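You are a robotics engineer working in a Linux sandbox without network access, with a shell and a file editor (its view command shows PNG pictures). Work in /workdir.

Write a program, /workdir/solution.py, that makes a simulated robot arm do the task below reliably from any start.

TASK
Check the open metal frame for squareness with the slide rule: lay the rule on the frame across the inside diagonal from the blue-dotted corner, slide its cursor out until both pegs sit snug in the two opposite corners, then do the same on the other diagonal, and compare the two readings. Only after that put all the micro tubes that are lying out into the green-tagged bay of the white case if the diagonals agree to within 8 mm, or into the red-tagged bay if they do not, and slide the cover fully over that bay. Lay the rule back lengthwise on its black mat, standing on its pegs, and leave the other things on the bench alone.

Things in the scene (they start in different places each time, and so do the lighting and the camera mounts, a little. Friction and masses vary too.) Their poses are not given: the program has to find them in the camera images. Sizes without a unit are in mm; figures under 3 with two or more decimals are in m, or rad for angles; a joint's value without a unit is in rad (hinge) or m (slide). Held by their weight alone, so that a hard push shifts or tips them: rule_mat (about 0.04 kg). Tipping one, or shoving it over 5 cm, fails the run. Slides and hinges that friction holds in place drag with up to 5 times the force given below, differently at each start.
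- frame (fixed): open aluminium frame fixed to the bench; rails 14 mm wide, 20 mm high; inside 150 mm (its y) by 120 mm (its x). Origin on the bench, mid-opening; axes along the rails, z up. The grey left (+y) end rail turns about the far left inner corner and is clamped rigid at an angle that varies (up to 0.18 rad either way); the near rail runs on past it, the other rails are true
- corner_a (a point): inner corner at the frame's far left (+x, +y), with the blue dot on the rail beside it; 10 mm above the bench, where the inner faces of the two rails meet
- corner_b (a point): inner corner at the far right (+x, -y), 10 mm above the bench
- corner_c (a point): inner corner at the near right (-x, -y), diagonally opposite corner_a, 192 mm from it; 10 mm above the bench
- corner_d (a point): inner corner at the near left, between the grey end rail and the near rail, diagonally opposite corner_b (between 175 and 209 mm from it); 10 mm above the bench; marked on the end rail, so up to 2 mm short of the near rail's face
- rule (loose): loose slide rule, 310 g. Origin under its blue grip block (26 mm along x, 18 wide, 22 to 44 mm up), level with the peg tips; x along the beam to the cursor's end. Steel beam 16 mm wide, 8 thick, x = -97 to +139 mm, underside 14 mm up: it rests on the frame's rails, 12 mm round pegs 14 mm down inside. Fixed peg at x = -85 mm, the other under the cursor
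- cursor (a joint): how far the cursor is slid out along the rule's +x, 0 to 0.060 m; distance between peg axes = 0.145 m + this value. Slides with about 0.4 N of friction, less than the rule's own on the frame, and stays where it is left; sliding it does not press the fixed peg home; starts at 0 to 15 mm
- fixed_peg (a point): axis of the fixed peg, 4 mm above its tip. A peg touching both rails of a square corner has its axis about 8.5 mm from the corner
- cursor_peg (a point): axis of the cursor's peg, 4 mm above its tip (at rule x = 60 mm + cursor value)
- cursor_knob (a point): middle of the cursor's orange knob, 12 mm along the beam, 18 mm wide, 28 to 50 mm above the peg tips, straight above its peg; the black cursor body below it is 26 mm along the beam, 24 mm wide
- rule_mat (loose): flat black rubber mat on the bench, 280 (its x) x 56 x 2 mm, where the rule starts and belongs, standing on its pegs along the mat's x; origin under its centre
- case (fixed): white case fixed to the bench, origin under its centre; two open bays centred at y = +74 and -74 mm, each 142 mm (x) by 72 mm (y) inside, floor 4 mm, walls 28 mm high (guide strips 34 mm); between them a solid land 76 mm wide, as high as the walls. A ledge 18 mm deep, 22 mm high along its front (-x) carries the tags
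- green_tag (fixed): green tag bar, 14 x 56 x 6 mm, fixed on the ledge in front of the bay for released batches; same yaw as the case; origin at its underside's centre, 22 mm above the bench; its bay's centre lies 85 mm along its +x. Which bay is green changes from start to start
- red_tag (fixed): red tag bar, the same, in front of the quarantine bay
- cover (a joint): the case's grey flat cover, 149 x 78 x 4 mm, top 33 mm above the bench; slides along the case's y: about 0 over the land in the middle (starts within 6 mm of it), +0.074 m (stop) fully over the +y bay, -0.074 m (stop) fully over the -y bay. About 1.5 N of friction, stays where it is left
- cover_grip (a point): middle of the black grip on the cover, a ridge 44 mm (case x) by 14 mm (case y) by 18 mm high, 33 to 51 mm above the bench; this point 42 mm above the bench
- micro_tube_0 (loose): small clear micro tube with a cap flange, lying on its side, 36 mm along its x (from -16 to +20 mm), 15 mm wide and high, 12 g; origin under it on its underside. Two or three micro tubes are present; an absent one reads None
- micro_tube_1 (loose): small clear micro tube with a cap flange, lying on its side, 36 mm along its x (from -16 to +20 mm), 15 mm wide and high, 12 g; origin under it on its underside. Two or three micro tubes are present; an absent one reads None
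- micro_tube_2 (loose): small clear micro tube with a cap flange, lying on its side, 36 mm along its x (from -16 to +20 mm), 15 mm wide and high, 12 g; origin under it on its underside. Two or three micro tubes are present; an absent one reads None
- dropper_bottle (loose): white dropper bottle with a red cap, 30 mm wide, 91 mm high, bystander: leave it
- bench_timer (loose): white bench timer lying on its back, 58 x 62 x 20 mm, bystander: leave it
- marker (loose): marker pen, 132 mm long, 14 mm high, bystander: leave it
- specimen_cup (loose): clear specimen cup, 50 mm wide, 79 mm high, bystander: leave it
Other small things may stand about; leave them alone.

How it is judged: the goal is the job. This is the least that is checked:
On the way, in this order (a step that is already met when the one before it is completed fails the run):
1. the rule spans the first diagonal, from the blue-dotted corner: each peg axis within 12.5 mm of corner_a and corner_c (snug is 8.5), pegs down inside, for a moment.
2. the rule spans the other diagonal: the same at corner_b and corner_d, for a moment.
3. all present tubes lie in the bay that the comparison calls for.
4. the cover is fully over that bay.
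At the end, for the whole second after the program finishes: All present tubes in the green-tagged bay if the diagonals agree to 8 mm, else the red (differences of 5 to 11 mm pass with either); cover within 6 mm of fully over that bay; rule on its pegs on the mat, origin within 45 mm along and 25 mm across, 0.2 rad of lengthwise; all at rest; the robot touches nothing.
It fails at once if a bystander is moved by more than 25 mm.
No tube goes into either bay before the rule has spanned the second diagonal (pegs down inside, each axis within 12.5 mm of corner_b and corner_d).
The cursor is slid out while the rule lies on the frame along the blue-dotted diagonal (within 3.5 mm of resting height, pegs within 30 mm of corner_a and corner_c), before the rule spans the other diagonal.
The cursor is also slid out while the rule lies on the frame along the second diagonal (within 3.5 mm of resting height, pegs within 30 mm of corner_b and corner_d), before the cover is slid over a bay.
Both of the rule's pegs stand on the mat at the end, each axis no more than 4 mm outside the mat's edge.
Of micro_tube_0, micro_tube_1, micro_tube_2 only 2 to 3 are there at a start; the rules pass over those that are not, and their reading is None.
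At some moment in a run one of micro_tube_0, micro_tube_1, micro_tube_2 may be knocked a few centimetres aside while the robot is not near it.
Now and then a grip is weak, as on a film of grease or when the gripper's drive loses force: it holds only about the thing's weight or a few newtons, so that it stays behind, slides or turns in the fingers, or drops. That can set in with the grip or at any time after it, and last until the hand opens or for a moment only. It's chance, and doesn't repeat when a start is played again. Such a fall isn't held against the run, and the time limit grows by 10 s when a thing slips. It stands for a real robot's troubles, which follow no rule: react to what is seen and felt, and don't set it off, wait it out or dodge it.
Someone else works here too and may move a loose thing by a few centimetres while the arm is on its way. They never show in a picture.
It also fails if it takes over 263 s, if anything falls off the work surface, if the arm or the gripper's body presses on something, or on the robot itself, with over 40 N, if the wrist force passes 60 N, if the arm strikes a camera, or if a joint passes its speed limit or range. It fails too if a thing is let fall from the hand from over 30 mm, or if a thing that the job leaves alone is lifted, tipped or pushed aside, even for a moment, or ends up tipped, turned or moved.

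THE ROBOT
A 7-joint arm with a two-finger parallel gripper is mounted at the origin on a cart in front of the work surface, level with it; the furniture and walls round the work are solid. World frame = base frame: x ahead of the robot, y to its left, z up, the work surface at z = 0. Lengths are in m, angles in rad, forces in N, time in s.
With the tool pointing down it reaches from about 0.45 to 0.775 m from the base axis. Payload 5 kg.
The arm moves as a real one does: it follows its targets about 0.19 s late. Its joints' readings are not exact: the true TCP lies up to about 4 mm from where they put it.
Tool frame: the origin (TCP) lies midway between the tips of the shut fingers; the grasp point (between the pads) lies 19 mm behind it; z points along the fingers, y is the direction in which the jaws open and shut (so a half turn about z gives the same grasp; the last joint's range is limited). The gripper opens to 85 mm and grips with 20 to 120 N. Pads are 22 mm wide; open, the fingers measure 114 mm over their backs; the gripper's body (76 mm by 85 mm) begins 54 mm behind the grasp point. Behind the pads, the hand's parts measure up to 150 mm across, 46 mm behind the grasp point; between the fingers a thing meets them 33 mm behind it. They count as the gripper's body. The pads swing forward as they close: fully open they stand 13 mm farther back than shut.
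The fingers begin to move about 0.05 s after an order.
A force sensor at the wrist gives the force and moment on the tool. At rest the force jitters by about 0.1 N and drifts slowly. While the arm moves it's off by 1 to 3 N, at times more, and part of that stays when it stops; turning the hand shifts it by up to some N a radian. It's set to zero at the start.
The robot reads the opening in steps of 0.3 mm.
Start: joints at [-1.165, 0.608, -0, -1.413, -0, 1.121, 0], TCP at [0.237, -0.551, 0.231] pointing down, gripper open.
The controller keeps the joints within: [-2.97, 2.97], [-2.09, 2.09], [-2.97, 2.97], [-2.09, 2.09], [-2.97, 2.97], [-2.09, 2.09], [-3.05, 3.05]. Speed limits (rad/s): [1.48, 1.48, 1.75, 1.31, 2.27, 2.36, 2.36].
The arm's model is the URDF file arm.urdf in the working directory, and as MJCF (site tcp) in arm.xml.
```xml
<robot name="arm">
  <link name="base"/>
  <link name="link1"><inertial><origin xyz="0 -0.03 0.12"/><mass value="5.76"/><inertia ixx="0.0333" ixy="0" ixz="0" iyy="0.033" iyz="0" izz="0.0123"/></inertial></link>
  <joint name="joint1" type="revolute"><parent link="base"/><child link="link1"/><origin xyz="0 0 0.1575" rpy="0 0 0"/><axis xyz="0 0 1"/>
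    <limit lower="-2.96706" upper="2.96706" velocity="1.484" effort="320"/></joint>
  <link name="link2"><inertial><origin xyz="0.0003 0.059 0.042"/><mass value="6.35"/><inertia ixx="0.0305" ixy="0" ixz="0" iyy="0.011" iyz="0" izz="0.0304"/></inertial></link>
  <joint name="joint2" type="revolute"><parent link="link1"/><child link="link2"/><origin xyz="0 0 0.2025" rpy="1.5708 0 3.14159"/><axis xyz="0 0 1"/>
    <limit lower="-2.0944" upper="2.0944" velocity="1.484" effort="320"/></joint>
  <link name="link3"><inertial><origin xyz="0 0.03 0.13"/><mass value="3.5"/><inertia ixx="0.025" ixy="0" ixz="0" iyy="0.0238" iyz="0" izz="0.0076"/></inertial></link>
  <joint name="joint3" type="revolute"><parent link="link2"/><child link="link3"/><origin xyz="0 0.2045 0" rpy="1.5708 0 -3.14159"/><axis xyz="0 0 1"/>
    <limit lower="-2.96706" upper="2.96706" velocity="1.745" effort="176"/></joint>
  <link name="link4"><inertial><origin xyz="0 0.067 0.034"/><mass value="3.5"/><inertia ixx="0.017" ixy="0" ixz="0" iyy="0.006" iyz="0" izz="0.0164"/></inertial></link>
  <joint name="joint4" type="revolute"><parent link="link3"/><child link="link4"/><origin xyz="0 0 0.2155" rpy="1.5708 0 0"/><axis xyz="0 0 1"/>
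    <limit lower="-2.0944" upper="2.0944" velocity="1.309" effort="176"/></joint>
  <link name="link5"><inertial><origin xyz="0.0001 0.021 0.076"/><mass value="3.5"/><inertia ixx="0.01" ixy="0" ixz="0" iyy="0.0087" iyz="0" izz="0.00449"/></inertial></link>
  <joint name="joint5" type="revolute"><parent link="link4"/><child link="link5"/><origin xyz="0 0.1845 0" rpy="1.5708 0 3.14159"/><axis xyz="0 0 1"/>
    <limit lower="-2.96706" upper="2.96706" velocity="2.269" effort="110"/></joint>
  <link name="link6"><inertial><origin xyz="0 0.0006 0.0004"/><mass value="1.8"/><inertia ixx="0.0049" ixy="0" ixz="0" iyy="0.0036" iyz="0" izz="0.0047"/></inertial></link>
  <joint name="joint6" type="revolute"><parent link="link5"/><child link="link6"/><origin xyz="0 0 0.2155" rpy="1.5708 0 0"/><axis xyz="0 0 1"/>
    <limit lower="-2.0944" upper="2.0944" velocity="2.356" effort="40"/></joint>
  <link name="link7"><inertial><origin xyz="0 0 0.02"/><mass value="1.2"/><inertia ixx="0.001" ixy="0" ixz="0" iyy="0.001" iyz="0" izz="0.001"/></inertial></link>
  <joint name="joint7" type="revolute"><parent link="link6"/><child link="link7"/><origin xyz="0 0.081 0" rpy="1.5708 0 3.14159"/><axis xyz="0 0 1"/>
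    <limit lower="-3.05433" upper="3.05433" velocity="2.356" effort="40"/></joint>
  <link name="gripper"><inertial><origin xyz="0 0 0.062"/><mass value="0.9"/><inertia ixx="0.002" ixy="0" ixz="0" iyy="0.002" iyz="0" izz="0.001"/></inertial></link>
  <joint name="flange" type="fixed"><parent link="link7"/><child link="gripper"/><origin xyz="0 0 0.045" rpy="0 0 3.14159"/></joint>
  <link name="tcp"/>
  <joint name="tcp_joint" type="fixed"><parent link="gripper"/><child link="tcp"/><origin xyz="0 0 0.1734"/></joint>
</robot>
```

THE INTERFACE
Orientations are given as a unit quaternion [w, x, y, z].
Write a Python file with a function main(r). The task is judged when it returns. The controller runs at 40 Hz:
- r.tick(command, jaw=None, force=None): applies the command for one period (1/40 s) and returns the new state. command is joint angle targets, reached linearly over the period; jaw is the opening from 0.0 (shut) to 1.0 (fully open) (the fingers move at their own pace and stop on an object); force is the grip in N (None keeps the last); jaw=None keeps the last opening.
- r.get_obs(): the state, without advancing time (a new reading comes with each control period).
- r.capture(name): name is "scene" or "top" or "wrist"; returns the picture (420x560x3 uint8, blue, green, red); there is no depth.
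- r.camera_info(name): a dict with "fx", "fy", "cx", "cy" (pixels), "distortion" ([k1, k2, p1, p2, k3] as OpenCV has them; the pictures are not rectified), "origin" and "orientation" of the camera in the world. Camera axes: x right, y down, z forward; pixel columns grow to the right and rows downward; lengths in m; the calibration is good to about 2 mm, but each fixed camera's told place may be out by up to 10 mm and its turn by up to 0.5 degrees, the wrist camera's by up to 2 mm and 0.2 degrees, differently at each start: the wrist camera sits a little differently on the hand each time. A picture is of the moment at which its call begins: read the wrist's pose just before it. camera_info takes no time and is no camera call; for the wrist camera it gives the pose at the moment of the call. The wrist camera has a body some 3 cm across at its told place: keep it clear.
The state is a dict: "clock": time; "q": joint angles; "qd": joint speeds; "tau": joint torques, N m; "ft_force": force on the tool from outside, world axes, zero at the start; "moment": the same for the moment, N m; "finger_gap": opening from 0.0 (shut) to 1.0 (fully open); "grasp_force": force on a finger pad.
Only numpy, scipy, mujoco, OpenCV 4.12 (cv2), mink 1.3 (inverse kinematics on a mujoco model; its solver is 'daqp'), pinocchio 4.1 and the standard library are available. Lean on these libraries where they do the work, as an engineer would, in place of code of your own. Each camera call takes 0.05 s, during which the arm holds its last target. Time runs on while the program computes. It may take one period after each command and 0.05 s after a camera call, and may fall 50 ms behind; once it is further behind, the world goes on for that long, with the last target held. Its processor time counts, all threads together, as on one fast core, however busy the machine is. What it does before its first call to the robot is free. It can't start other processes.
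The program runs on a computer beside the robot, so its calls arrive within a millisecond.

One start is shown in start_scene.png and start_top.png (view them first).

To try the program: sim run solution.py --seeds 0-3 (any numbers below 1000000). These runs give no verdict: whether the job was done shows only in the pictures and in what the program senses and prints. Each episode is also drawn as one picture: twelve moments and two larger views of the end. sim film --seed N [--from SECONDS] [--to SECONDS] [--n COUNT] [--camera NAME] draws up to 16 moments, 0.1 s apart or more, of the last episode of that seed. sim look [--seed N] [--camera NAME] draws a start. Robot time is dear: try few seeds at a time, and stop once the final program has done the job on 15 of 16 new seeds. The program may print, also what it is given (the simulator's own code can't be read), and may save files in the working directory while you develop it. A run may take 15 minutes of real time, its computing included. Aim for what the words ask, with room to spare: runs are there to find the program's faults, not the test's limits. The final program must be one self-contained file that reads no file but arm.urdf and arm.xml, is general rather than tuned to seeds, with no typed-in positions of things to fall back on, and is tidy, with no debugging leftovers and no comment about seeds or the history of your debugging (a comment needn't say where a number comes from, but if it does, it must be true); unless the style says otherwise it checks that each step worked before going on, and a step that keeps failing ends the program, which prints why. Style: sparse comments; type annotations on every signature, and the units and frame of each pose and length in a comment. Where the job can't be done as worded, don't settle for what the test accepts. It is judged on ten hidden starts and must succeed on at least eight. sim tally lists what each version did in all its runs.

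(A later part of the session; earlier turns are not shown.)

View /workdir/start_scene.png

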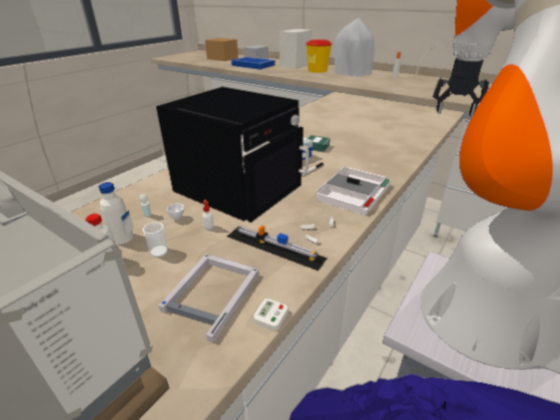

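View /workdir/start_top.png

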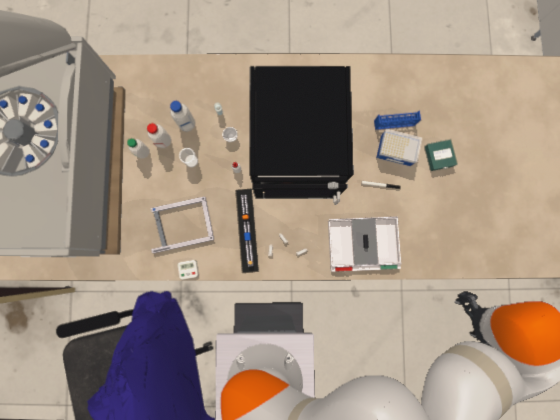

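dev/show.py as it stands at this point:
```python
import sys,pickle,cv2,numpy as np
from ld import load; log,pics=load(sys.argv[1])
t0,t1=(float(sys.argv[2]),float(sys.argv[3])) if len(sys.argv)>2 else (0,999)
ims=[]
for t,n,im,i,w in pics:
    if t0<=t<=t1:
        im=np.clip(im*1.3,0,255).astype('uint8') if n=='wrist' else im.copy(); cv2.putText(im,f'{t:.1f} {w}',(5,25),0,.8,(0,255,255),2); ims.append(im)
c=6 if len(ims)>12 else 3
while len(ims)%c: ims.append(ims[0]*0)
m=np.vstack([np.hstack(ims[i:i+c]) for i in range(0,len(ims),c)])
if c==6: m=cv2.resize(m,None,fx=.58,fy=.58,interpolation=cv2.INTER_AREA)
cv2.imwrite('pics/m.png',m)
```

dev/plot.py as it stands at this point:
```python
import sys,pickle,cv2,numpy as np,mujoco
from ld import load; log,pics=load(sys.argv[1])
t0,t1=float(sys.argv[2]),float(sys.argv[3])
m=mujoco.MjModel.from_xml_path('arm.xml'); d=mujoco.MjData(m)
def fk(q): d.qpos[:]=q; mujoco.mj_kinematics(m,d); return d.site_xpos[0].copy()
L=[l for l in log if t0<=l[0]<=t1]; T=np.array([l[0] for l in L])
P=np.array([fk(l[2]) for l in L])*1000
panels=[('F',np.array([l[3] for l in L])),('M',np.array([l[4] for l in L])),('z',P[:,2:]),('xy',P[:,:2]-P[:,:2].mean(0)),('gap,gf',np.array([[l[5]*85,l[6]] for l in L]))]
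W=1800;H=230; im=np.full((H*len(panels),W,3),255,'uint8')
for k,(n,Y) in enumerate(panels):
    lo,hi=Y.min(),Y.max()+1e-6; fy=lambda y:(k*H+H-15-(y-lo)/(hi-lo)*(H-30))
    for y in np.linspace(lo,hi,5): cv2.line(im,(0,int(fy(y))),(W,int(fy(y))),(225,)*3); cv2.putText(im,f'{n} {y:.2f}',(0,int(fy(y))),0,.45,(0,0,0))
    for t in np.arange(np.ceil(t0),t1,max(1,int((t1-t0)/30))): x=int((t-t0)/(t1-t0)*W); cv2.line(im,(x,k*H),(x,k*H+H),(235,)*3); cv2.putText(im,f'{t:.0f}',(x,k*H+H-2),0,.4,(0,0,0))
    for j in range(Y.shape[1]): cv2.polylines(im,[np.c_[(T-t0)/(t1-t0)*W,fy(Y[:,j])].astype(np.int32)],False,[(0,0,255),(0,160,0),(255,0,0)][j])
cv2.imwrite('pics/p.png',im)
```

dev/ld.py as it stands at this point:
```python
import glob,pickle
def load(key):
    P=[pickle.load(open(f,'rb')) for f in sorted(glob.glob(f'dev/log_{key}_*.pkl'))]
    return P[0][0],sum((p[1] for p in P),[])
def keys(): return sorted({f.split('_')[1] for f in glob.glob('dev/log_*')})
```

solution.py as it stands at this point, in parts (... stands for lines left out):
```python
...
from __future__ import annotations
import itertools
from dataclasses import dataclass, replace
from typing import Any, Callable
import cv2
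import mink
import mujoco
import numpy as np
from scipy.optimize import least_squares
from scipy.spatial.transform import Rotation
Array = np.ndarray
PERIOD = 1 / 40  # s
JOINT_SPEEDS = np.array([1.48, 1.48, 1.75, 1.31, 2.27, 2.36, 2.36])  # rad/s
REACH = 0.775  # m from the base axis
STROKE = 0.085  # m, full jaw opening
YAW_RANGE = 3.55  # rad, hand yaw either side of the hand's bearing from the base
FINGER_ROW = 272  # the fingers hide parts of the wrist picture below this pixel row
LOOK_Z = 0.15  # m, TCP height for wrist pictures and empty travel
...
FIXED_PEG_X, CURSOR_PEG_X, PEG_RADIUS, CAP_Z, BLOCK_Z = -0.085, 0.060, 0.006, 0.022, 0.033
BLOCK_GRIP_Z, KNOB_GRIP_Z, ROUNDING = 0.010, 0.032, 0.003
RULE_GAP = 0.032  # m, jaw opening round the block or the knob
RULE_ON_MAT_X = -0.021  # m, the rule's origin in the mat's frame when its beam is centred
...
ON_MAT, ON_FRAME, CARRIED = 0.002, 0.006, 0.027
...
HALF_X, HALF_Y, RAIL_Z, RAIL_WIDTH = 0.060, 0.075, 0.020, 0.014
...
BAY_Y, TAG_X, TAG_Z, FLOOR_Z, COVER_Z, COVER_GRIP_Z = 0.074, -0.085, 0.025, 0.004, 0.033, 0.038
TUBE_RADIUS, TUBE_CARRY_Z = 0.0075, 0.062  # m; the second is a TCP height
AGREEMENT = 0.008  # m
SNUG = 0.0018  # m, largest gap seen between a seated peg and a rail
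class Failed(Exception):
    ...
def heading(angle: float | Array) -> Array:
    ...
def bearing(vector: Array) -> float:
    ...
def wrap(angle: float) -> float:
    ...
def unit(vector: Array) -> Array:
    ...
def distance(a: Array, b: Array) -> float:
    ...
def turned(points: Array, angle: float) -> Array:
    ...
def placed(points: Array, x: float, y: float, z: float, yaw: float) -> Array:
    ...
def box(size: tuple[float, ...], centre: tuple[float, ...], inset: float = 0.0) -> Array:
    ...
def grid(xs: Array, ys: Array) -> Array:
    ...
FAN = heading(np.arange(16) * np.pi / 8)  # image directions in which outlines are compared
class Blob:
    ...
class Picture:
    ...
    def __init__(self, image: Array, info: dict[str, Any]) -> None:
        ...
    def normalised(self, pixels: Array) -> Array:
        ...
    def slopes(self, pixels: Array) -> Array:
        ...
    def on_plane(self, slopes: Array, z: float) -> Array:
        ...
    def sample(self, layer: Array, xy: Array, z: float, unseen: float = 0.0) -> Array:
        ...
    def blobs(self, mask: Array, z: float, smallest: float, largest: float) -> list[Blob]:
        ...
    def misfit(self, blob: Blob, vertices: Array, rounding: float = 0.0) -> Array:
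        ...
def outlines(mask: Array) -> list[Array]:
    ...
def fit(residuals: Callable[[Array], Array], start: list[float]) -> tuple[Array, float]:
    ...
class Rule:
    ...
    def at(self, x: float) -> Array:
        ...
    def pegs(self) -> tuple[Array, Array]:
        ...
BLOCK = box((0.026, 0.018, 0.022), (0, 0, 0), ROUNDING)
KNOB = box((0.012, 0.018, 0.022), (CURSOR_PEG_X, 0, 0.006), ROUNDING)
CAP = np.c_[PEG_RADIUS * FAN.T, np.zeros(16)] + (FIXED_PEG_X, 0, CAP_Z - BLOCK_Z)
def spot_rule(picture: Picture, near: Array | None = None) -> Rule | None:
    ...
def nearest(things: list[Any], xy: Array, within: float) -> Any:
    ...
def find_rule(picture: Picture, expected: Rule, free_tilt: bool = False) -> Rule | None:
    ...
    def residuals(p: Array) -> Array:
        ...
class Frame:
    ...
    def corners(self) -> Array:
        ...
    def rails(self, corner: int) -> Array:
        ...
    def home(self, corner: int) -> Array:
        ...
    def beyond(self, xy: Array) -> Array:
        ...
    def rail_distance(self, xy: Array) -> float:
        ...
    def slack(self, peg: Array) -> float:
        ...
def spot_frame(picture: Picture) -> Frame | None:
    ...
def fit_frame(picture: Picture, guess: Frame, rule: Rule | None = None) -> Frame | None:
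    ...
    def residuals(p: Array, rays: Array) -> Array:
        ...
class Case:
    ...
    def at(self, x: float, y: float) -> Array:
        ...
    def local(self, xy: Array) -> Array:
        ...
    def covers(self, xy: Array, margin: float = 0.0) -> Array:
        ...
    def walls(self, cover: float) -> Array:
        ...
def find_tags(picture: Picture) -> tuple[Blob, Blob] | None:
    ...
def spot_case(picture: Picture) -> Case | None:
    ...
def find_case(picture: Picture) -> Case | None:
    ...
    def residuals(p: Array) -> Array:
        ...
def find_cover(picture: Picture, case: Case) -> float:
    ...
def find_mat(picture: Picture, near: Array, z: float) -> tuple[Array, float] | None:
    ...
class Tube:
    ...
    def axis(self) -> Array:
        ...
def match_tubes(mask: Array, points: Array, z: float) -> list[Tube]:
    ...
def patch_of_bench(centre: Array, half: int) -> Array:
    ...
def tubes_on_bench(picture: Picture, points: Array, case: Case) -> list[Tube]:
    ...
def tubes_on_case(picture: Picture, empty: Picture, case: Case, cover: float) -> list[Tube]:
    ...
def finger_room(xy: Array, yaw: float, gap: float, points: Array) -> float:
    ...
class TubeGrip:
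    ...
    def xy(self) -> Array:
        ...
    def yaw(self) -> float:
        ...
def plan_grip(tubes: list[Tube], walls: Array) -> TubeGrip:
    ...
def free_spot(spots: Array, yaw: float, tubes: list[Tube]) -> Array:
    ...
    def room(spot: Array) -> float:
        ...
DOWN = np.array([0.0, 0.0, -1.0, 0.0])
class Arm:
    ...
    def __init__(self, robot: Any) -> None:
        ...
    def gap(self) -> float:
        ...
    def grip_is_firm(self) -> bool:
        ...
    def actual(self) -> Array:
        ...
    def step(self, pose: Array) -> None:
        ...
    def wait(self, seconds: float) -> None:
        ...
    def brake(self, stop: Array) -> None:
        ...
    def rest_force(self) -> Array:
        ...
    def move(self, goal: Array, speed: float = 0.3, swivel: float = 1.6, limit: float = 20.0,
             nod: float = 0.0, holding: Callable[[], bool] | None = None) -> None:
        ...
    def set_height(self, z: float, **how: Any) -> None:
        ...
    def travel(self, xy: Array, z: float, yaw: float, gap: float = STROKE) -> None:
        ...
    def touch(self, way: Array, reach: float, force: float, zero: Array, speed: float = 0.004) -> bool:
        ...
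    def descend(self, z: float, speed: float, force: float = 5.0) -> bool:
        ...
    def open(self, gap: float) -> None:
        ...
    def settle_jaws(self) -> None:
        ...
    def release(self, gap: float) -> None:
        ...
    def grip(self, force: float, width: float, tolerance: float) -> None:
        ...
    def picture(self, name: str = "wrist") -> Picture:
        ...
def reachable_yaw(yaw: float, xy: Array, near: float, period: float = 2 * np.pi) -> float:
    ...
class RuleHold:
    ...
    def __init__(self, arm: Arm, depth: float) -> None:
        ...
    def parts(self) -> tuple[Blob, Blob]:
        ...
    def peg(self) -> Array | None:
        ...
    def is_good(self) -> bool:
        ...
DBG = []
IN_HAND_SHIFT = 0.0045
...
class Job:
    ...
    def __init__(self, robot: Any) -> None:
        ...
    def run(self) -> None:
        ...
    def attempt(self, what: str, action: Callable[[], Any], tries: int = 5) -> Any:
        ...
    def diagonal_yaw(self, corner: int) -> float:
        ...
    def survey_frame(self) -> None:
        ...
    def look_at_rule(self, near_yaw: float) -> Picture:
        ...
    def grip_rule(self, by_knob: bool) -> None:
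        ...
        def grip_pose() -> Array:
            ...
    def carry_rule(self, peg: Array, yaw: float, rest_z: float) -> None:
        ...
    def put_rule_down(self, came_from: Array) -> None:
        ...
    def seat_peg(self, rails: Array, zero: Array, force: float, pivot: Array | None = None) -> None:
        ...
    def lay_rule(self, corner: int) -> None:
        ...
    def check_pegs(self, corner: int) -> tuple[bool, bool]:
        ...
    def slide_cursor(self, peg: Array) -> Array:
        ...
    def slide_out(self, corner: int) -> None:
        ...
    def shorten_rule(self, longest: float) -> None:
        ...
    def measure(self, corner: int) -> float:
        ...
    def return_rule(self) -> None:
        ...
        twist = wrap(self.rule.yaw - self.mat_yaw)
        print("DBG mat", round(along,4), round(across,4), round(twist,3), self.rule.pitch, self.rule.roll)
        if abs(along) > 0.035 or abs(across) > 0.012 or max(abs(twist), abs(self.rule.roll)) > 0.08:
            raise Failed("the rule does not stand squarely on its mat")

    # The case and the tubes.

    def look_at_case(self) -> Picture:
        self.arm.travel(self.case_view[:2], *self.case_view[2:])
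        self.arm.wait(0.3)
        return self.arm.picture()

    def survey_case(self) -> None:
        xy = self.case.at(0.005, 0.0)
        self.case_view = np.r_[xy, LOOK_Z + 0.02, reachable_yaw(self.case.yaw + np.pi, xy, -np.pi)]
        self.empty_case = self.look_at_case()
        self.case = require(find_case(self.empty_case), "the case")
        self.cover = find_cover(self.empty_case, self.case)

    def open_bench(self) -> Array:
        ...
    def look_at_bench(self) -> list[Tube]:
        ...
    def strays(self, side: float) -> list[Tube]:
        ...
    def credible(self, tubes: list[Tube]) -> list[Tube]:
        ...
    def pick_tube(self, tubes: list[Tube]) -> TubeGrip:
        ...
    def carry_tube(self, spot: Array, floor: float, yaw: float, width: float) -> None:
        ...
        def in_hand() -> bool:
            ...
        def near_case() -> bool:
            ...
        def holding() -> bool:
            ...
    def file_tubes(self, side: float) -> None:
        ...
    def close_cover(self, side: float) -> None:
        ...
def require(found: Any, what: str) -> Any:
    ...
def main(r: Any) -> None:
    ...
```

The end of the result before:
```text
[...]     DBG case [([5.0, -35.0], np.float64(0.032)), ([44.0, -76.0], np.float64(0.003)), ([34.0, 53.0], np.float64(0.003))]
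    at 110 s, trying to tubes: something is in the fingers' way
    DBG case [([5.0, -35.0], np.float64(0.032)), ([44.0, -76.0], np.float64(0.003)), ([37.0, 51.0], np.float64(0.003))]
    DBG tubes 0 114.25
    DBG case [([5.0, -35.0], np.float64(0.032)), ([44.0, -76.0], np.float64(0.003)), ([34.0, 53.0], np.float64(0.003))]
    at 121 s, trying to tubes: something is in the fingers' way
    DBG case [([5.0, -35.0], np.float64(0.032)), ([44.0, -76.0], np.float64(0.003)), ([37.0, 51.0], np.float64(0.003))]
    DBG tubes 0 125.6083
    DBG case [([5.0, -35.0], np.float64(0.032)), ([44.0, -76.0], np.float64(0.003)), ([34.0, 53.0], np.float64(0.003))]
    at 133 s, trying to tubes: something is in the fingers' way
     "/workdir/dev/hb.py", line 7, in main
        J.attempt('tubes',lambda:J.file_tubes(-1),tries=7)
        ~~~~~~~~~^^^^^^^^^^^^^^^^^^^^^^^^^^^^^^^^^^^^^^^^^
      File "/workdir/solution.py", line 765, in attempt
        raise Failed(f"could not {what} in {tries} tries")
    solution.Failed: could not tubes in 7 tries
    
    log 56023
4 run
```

```bash
cd /workdir; python dev/show.py 21434 12 26; cp pics/m.png pics/a.png; python dev/plot.py 21434 14 23; cp pics/p.png pics/b.png; python dev/plot.py 22401 11 23; python dev/show.py 62488 76 84; sim film --seed 20 --from 15.8 --to 21 --n 12 --camera wrist; python - <<'E'
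import sys; sys.path[:0]=['.','dev']; from ld import *
for k in ('22401','08542'):
  log,_=load(k); print([(round(l[0],2),round(l[6])) for l in log if 13<l[0]<19 and l[6]<70][:12])
E
```

View /workdir/pics/a.png

View /workdir/pics/b.png

View /workdir/pics/p.png

View /workdir/pics/m.png

```text
picture: /workdir/pics/part_1_20.png
[(16.38, 22)]
[(15.62, 58), (15.65, 29), (15.68, 22), (17.32, 37), (17.35, 24), (17.38, 20), (17.4, 25), (17.43, 25), (17.45, 25), (17.48, 25), (17.5, 25), (17.52, 25)]
```

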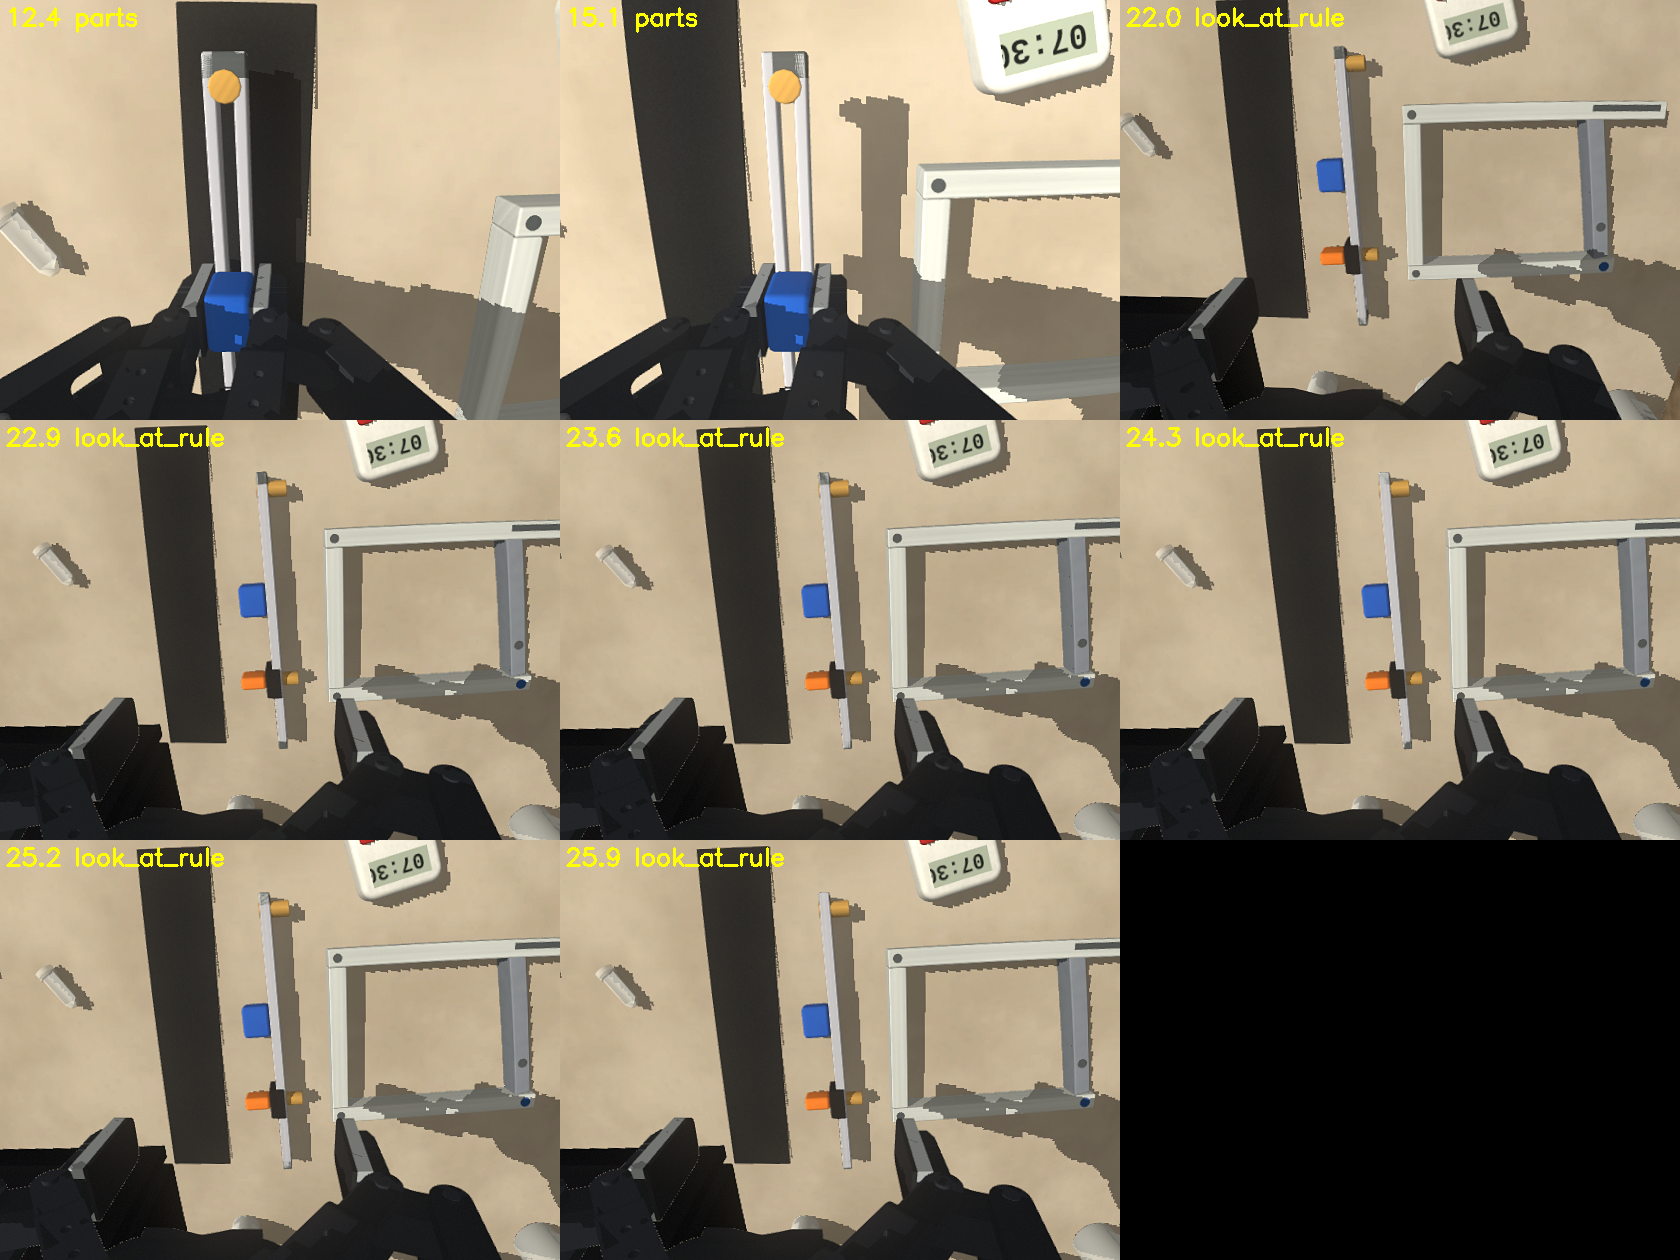

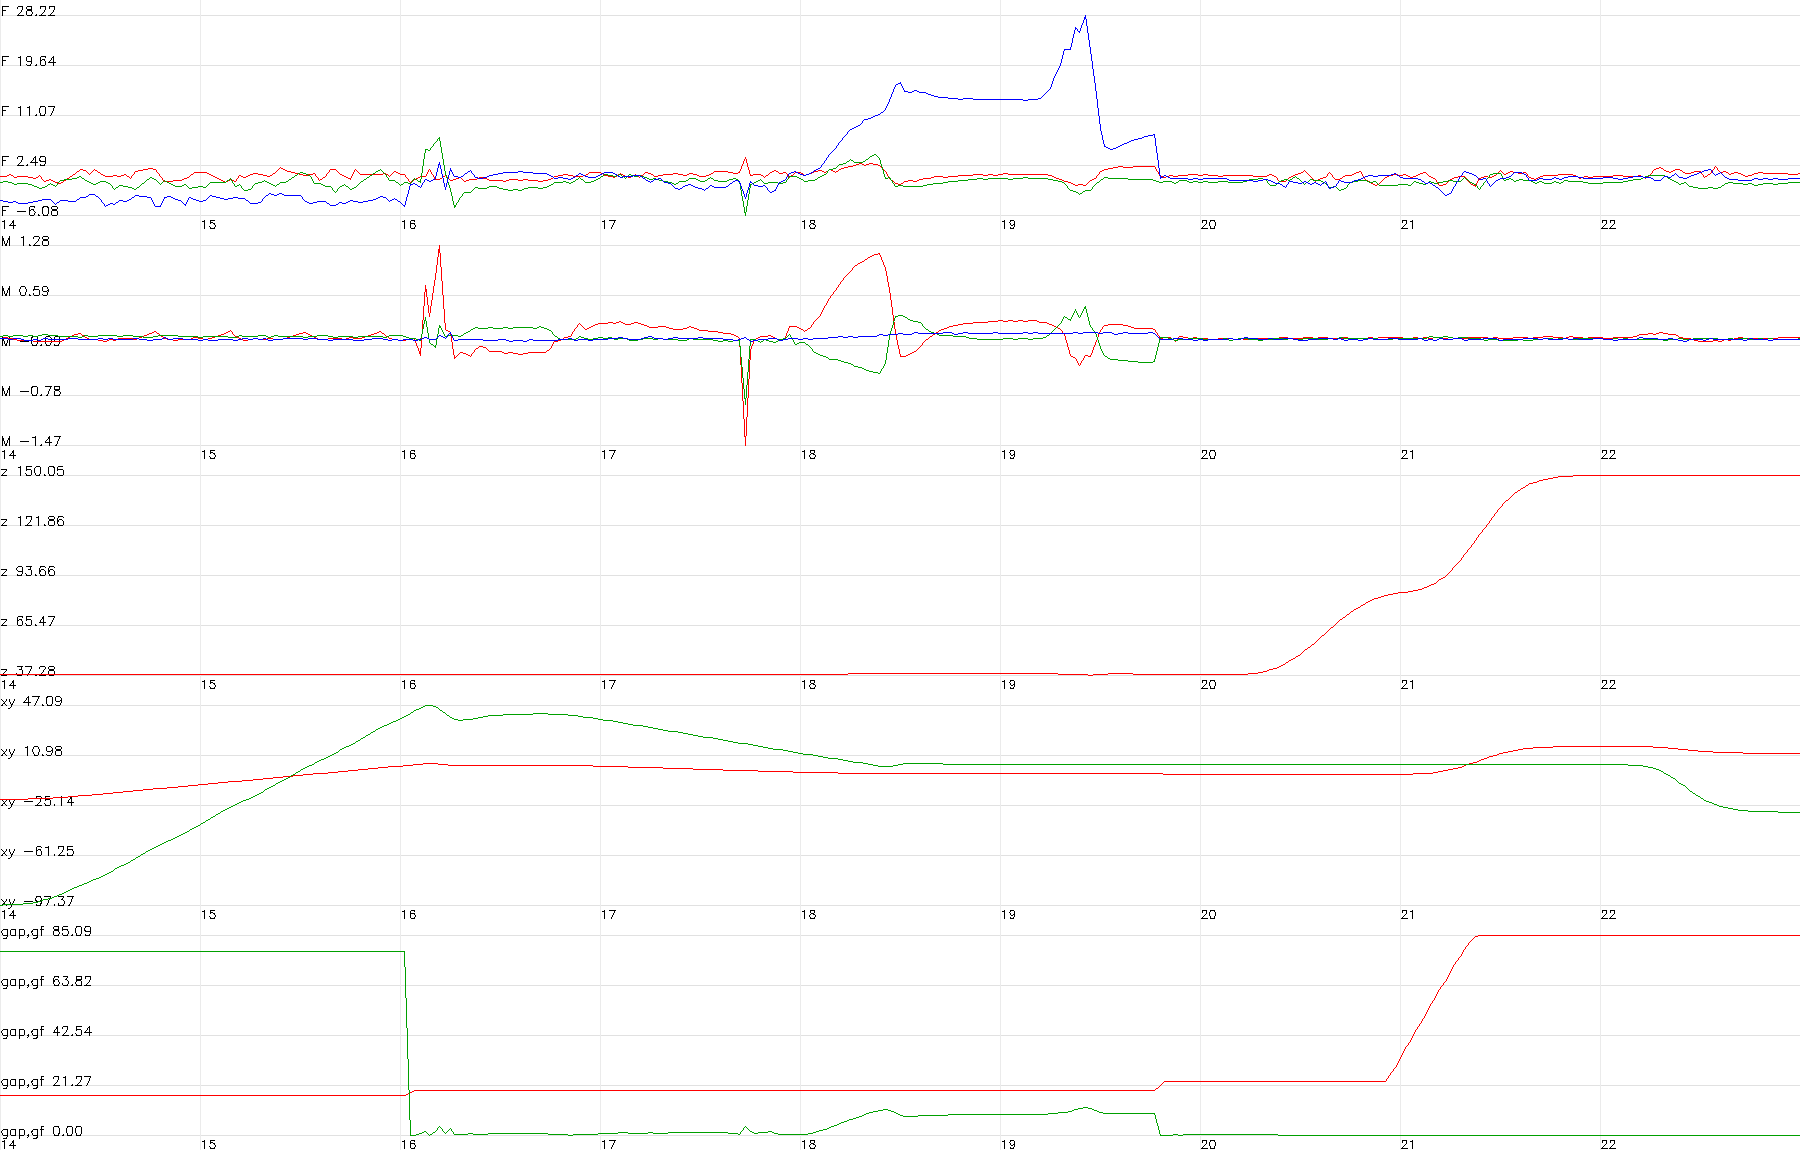

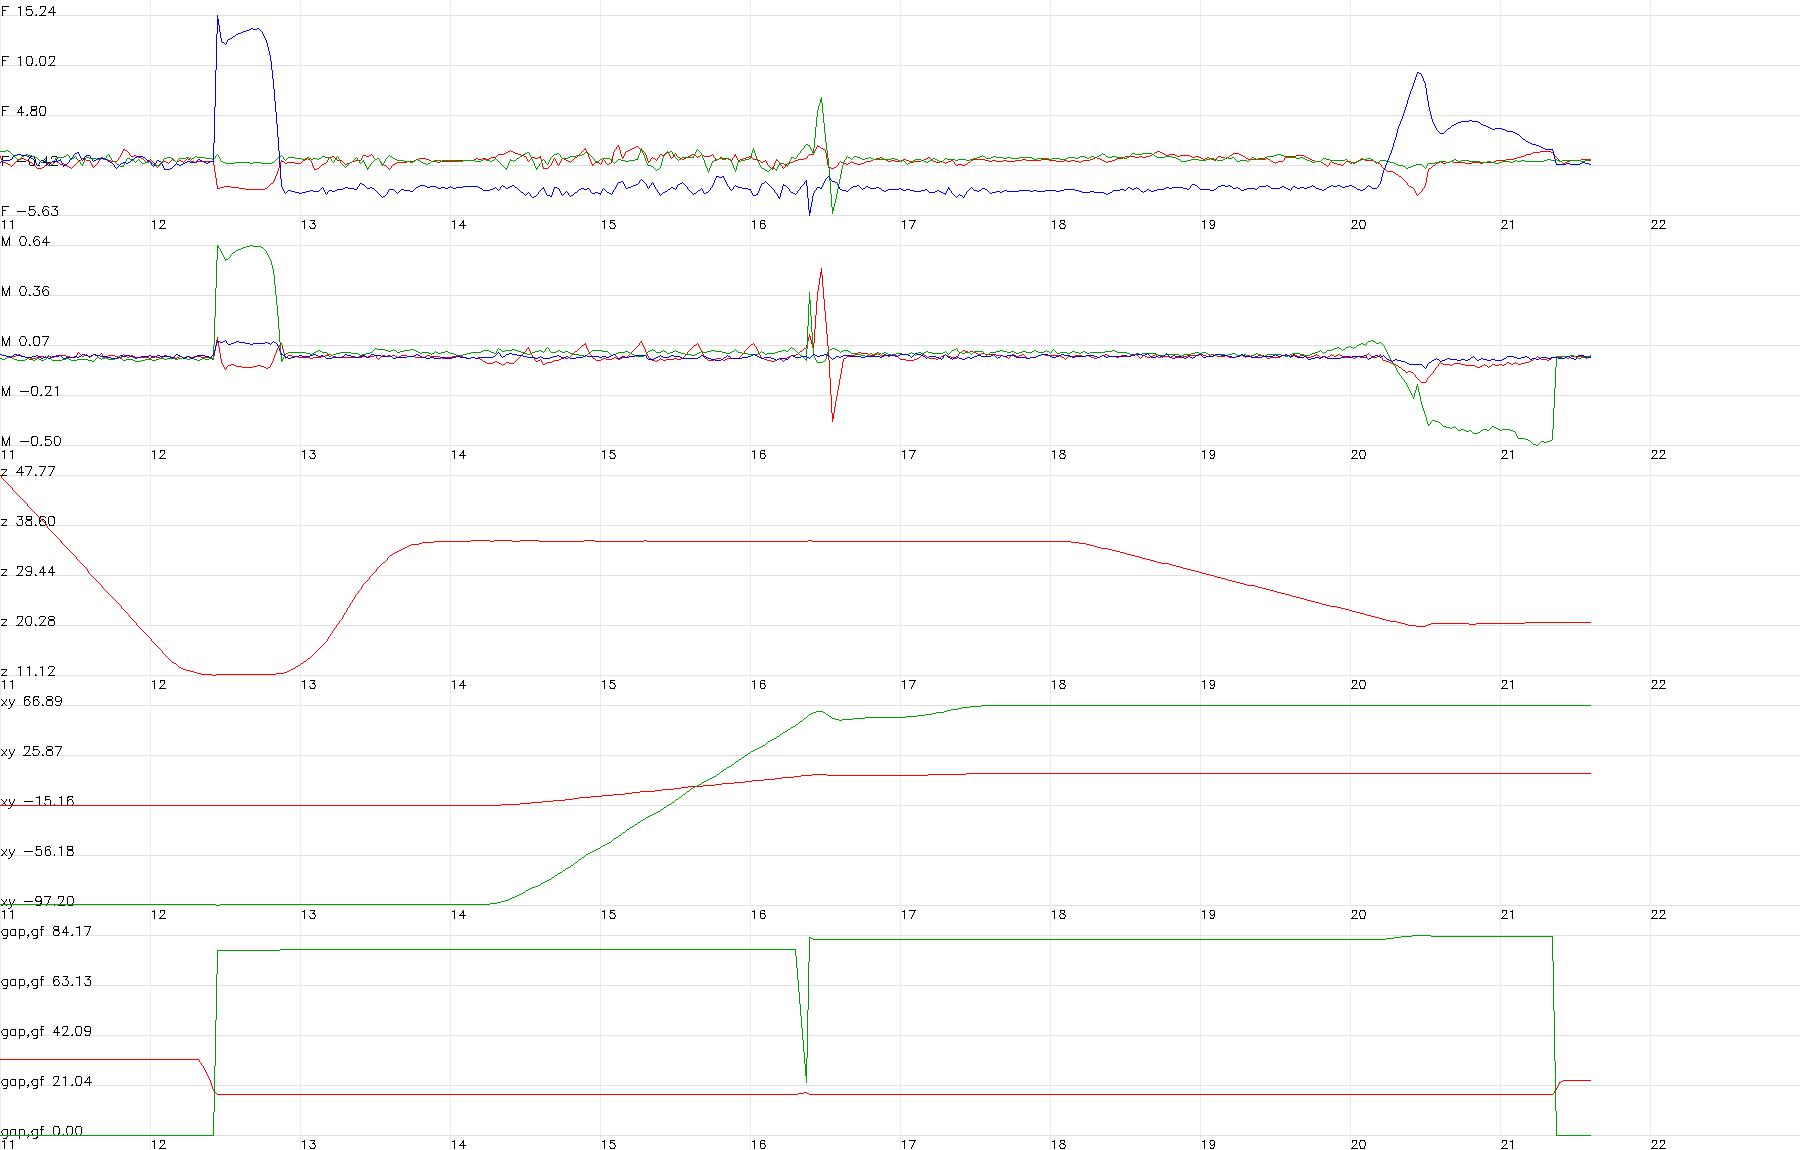

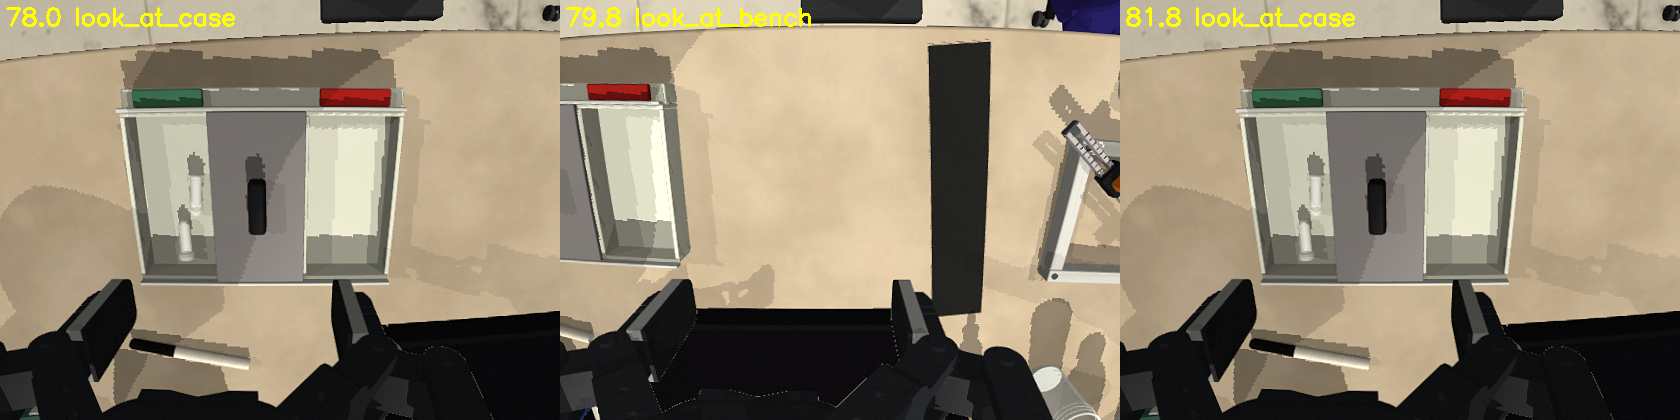

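```bash
cd /workdir; cat > dev/t12.py <<'E'
import sys,glob,pickle; sys.path[:0]=['.','dev']; from solution import *; from ld import *
v=[]
for d,k in [('dev','62488'),('dev','56023'),('dev/old','08542'),('dev/old','56023')]:
  pics=sum((pickle.load(open(f,'rb'))[1] for f in sorted(glob.glob(f'{d}/log_{k}_*'))),[])
  C=[Picture(p[2],p[3]) for p in pics if p[4]=='look_at_case']; E=C[0]; c=find_case(E); cv=find_cover(E,c)
  for P in (C[1],C[-1]):
    pts=c.xy+turned(grid(np.arange(-90,85)*.001,np.arange(-120,120)*.001),c.yaw)
    d_=P.shade-E.shade; ch=cv2.GaussianBlur(d_,(3,3),0); sl=np.hypot(*np.gradient(d_))
    rounded=cv2.blur(np.float32((sl>.012)&(sl<.1)),(5,5))>.45
    m=((ch>.015)|(rounded&(ch>-.25)&(abs(ch)>.008)))&(P.value>65); m=cv2.blur(np.float32(m),(5,5))>.55
    v.append(np.vstack([P.sample(x,pts,.011) for x in (P.value,np.clip(128+ch*400,0,255),rounded*255,m*255)]))
    T=tubes_on_case(P,E,c,cv); print(k,cv,[((c.local(t.xy)*1000).round(),round(t.yaw-c.yaw,2)) for t in T])
    if k=='56023': print('  ',plan_grip([t for t in T if c.local(t.xy)[1]>-.04],c.walls(cv)))
cv2.imwrite('pics/m.png',np.hstack(v).astype('uint8'))
E
python dev/t12.py | sed 's/np.float64//g'; python dev/plot.py 56023 82 90; sim film --seed 27 --from 84 --to 87.5 --n 6 --camera wrist
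```

View /workdir/pics/m.png

View /workdir/pics/part_2_27.png

View /workdir/pics/p.png

```text
62488 -0.002499999999999919 []
62488 -0.002499999999999919 [(array([ 47., -75.]), (3.15)), (array([ 44., -62.]), (3.18)), (array([  2., -61.]), (3.06)), (array([  0., -50.]), (3.09))]
56023 8.326672684688674e-17 [(array([35., 53.]), (2.57))]
   TubeGrip(tube=Tube(xy=array([ 0.46950379, -0.25402486]), z=(0.0027220049643930087), yaw=2.637685289736258), offset=array([0.011, 0.   ]), gap=0.021, endwise=False, room=-0.0035778199136404258)
56023 8.326672684688674e-17 [(array([  5., -35.]), (-3.05)), (array([ 44., -76.]), (-3.14)), (array([34., 53.]), (2.58))]
   TubeGrip(tube=Tube(xy=array([ 0.44515743, -0.34346687]), z=(0.03172200496439301), yaw=-2.989563538456646), offset=array([0., 0.]), gap=0.03, endwise=False, room=0.054684355804485704)
08542 0.0005000000000000837 []
08542 0.0005000000000000837 [(array([ 46., -74.]), (3.12)), (array([  5., -75.]), (3.16))]
56023 -0.0004999999999999172 [(array([33., 55.]), (2.68))]
   TubeGrip(tube=Tube(xy=array([ 0.46776073, -0.25213059]), z=(0.002498033290770989), yaw=2.7416907304672704), offset=array([ 0.   , -0.009]), gap=0.047, endwise=True, room=-0.0020579464799018324)
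56023 -0.0004999999999999172 [(array([ 44., -77.]), (-3.13)), (array([34., 54.]), (2.65)), (array([-21., -77.]), (3.05))]
   TubeGrip(tube=Tube(xy=array([ 0.46832457, -0.25239914]), z=(0.002498033290770989), yaw=2.7099099536739355), offset=array([0.011, 0.   ]), gap=0.021, endwise=False, room=-0.0024781446564333667)
picture: /workdir/pics/part_2_27.png
```

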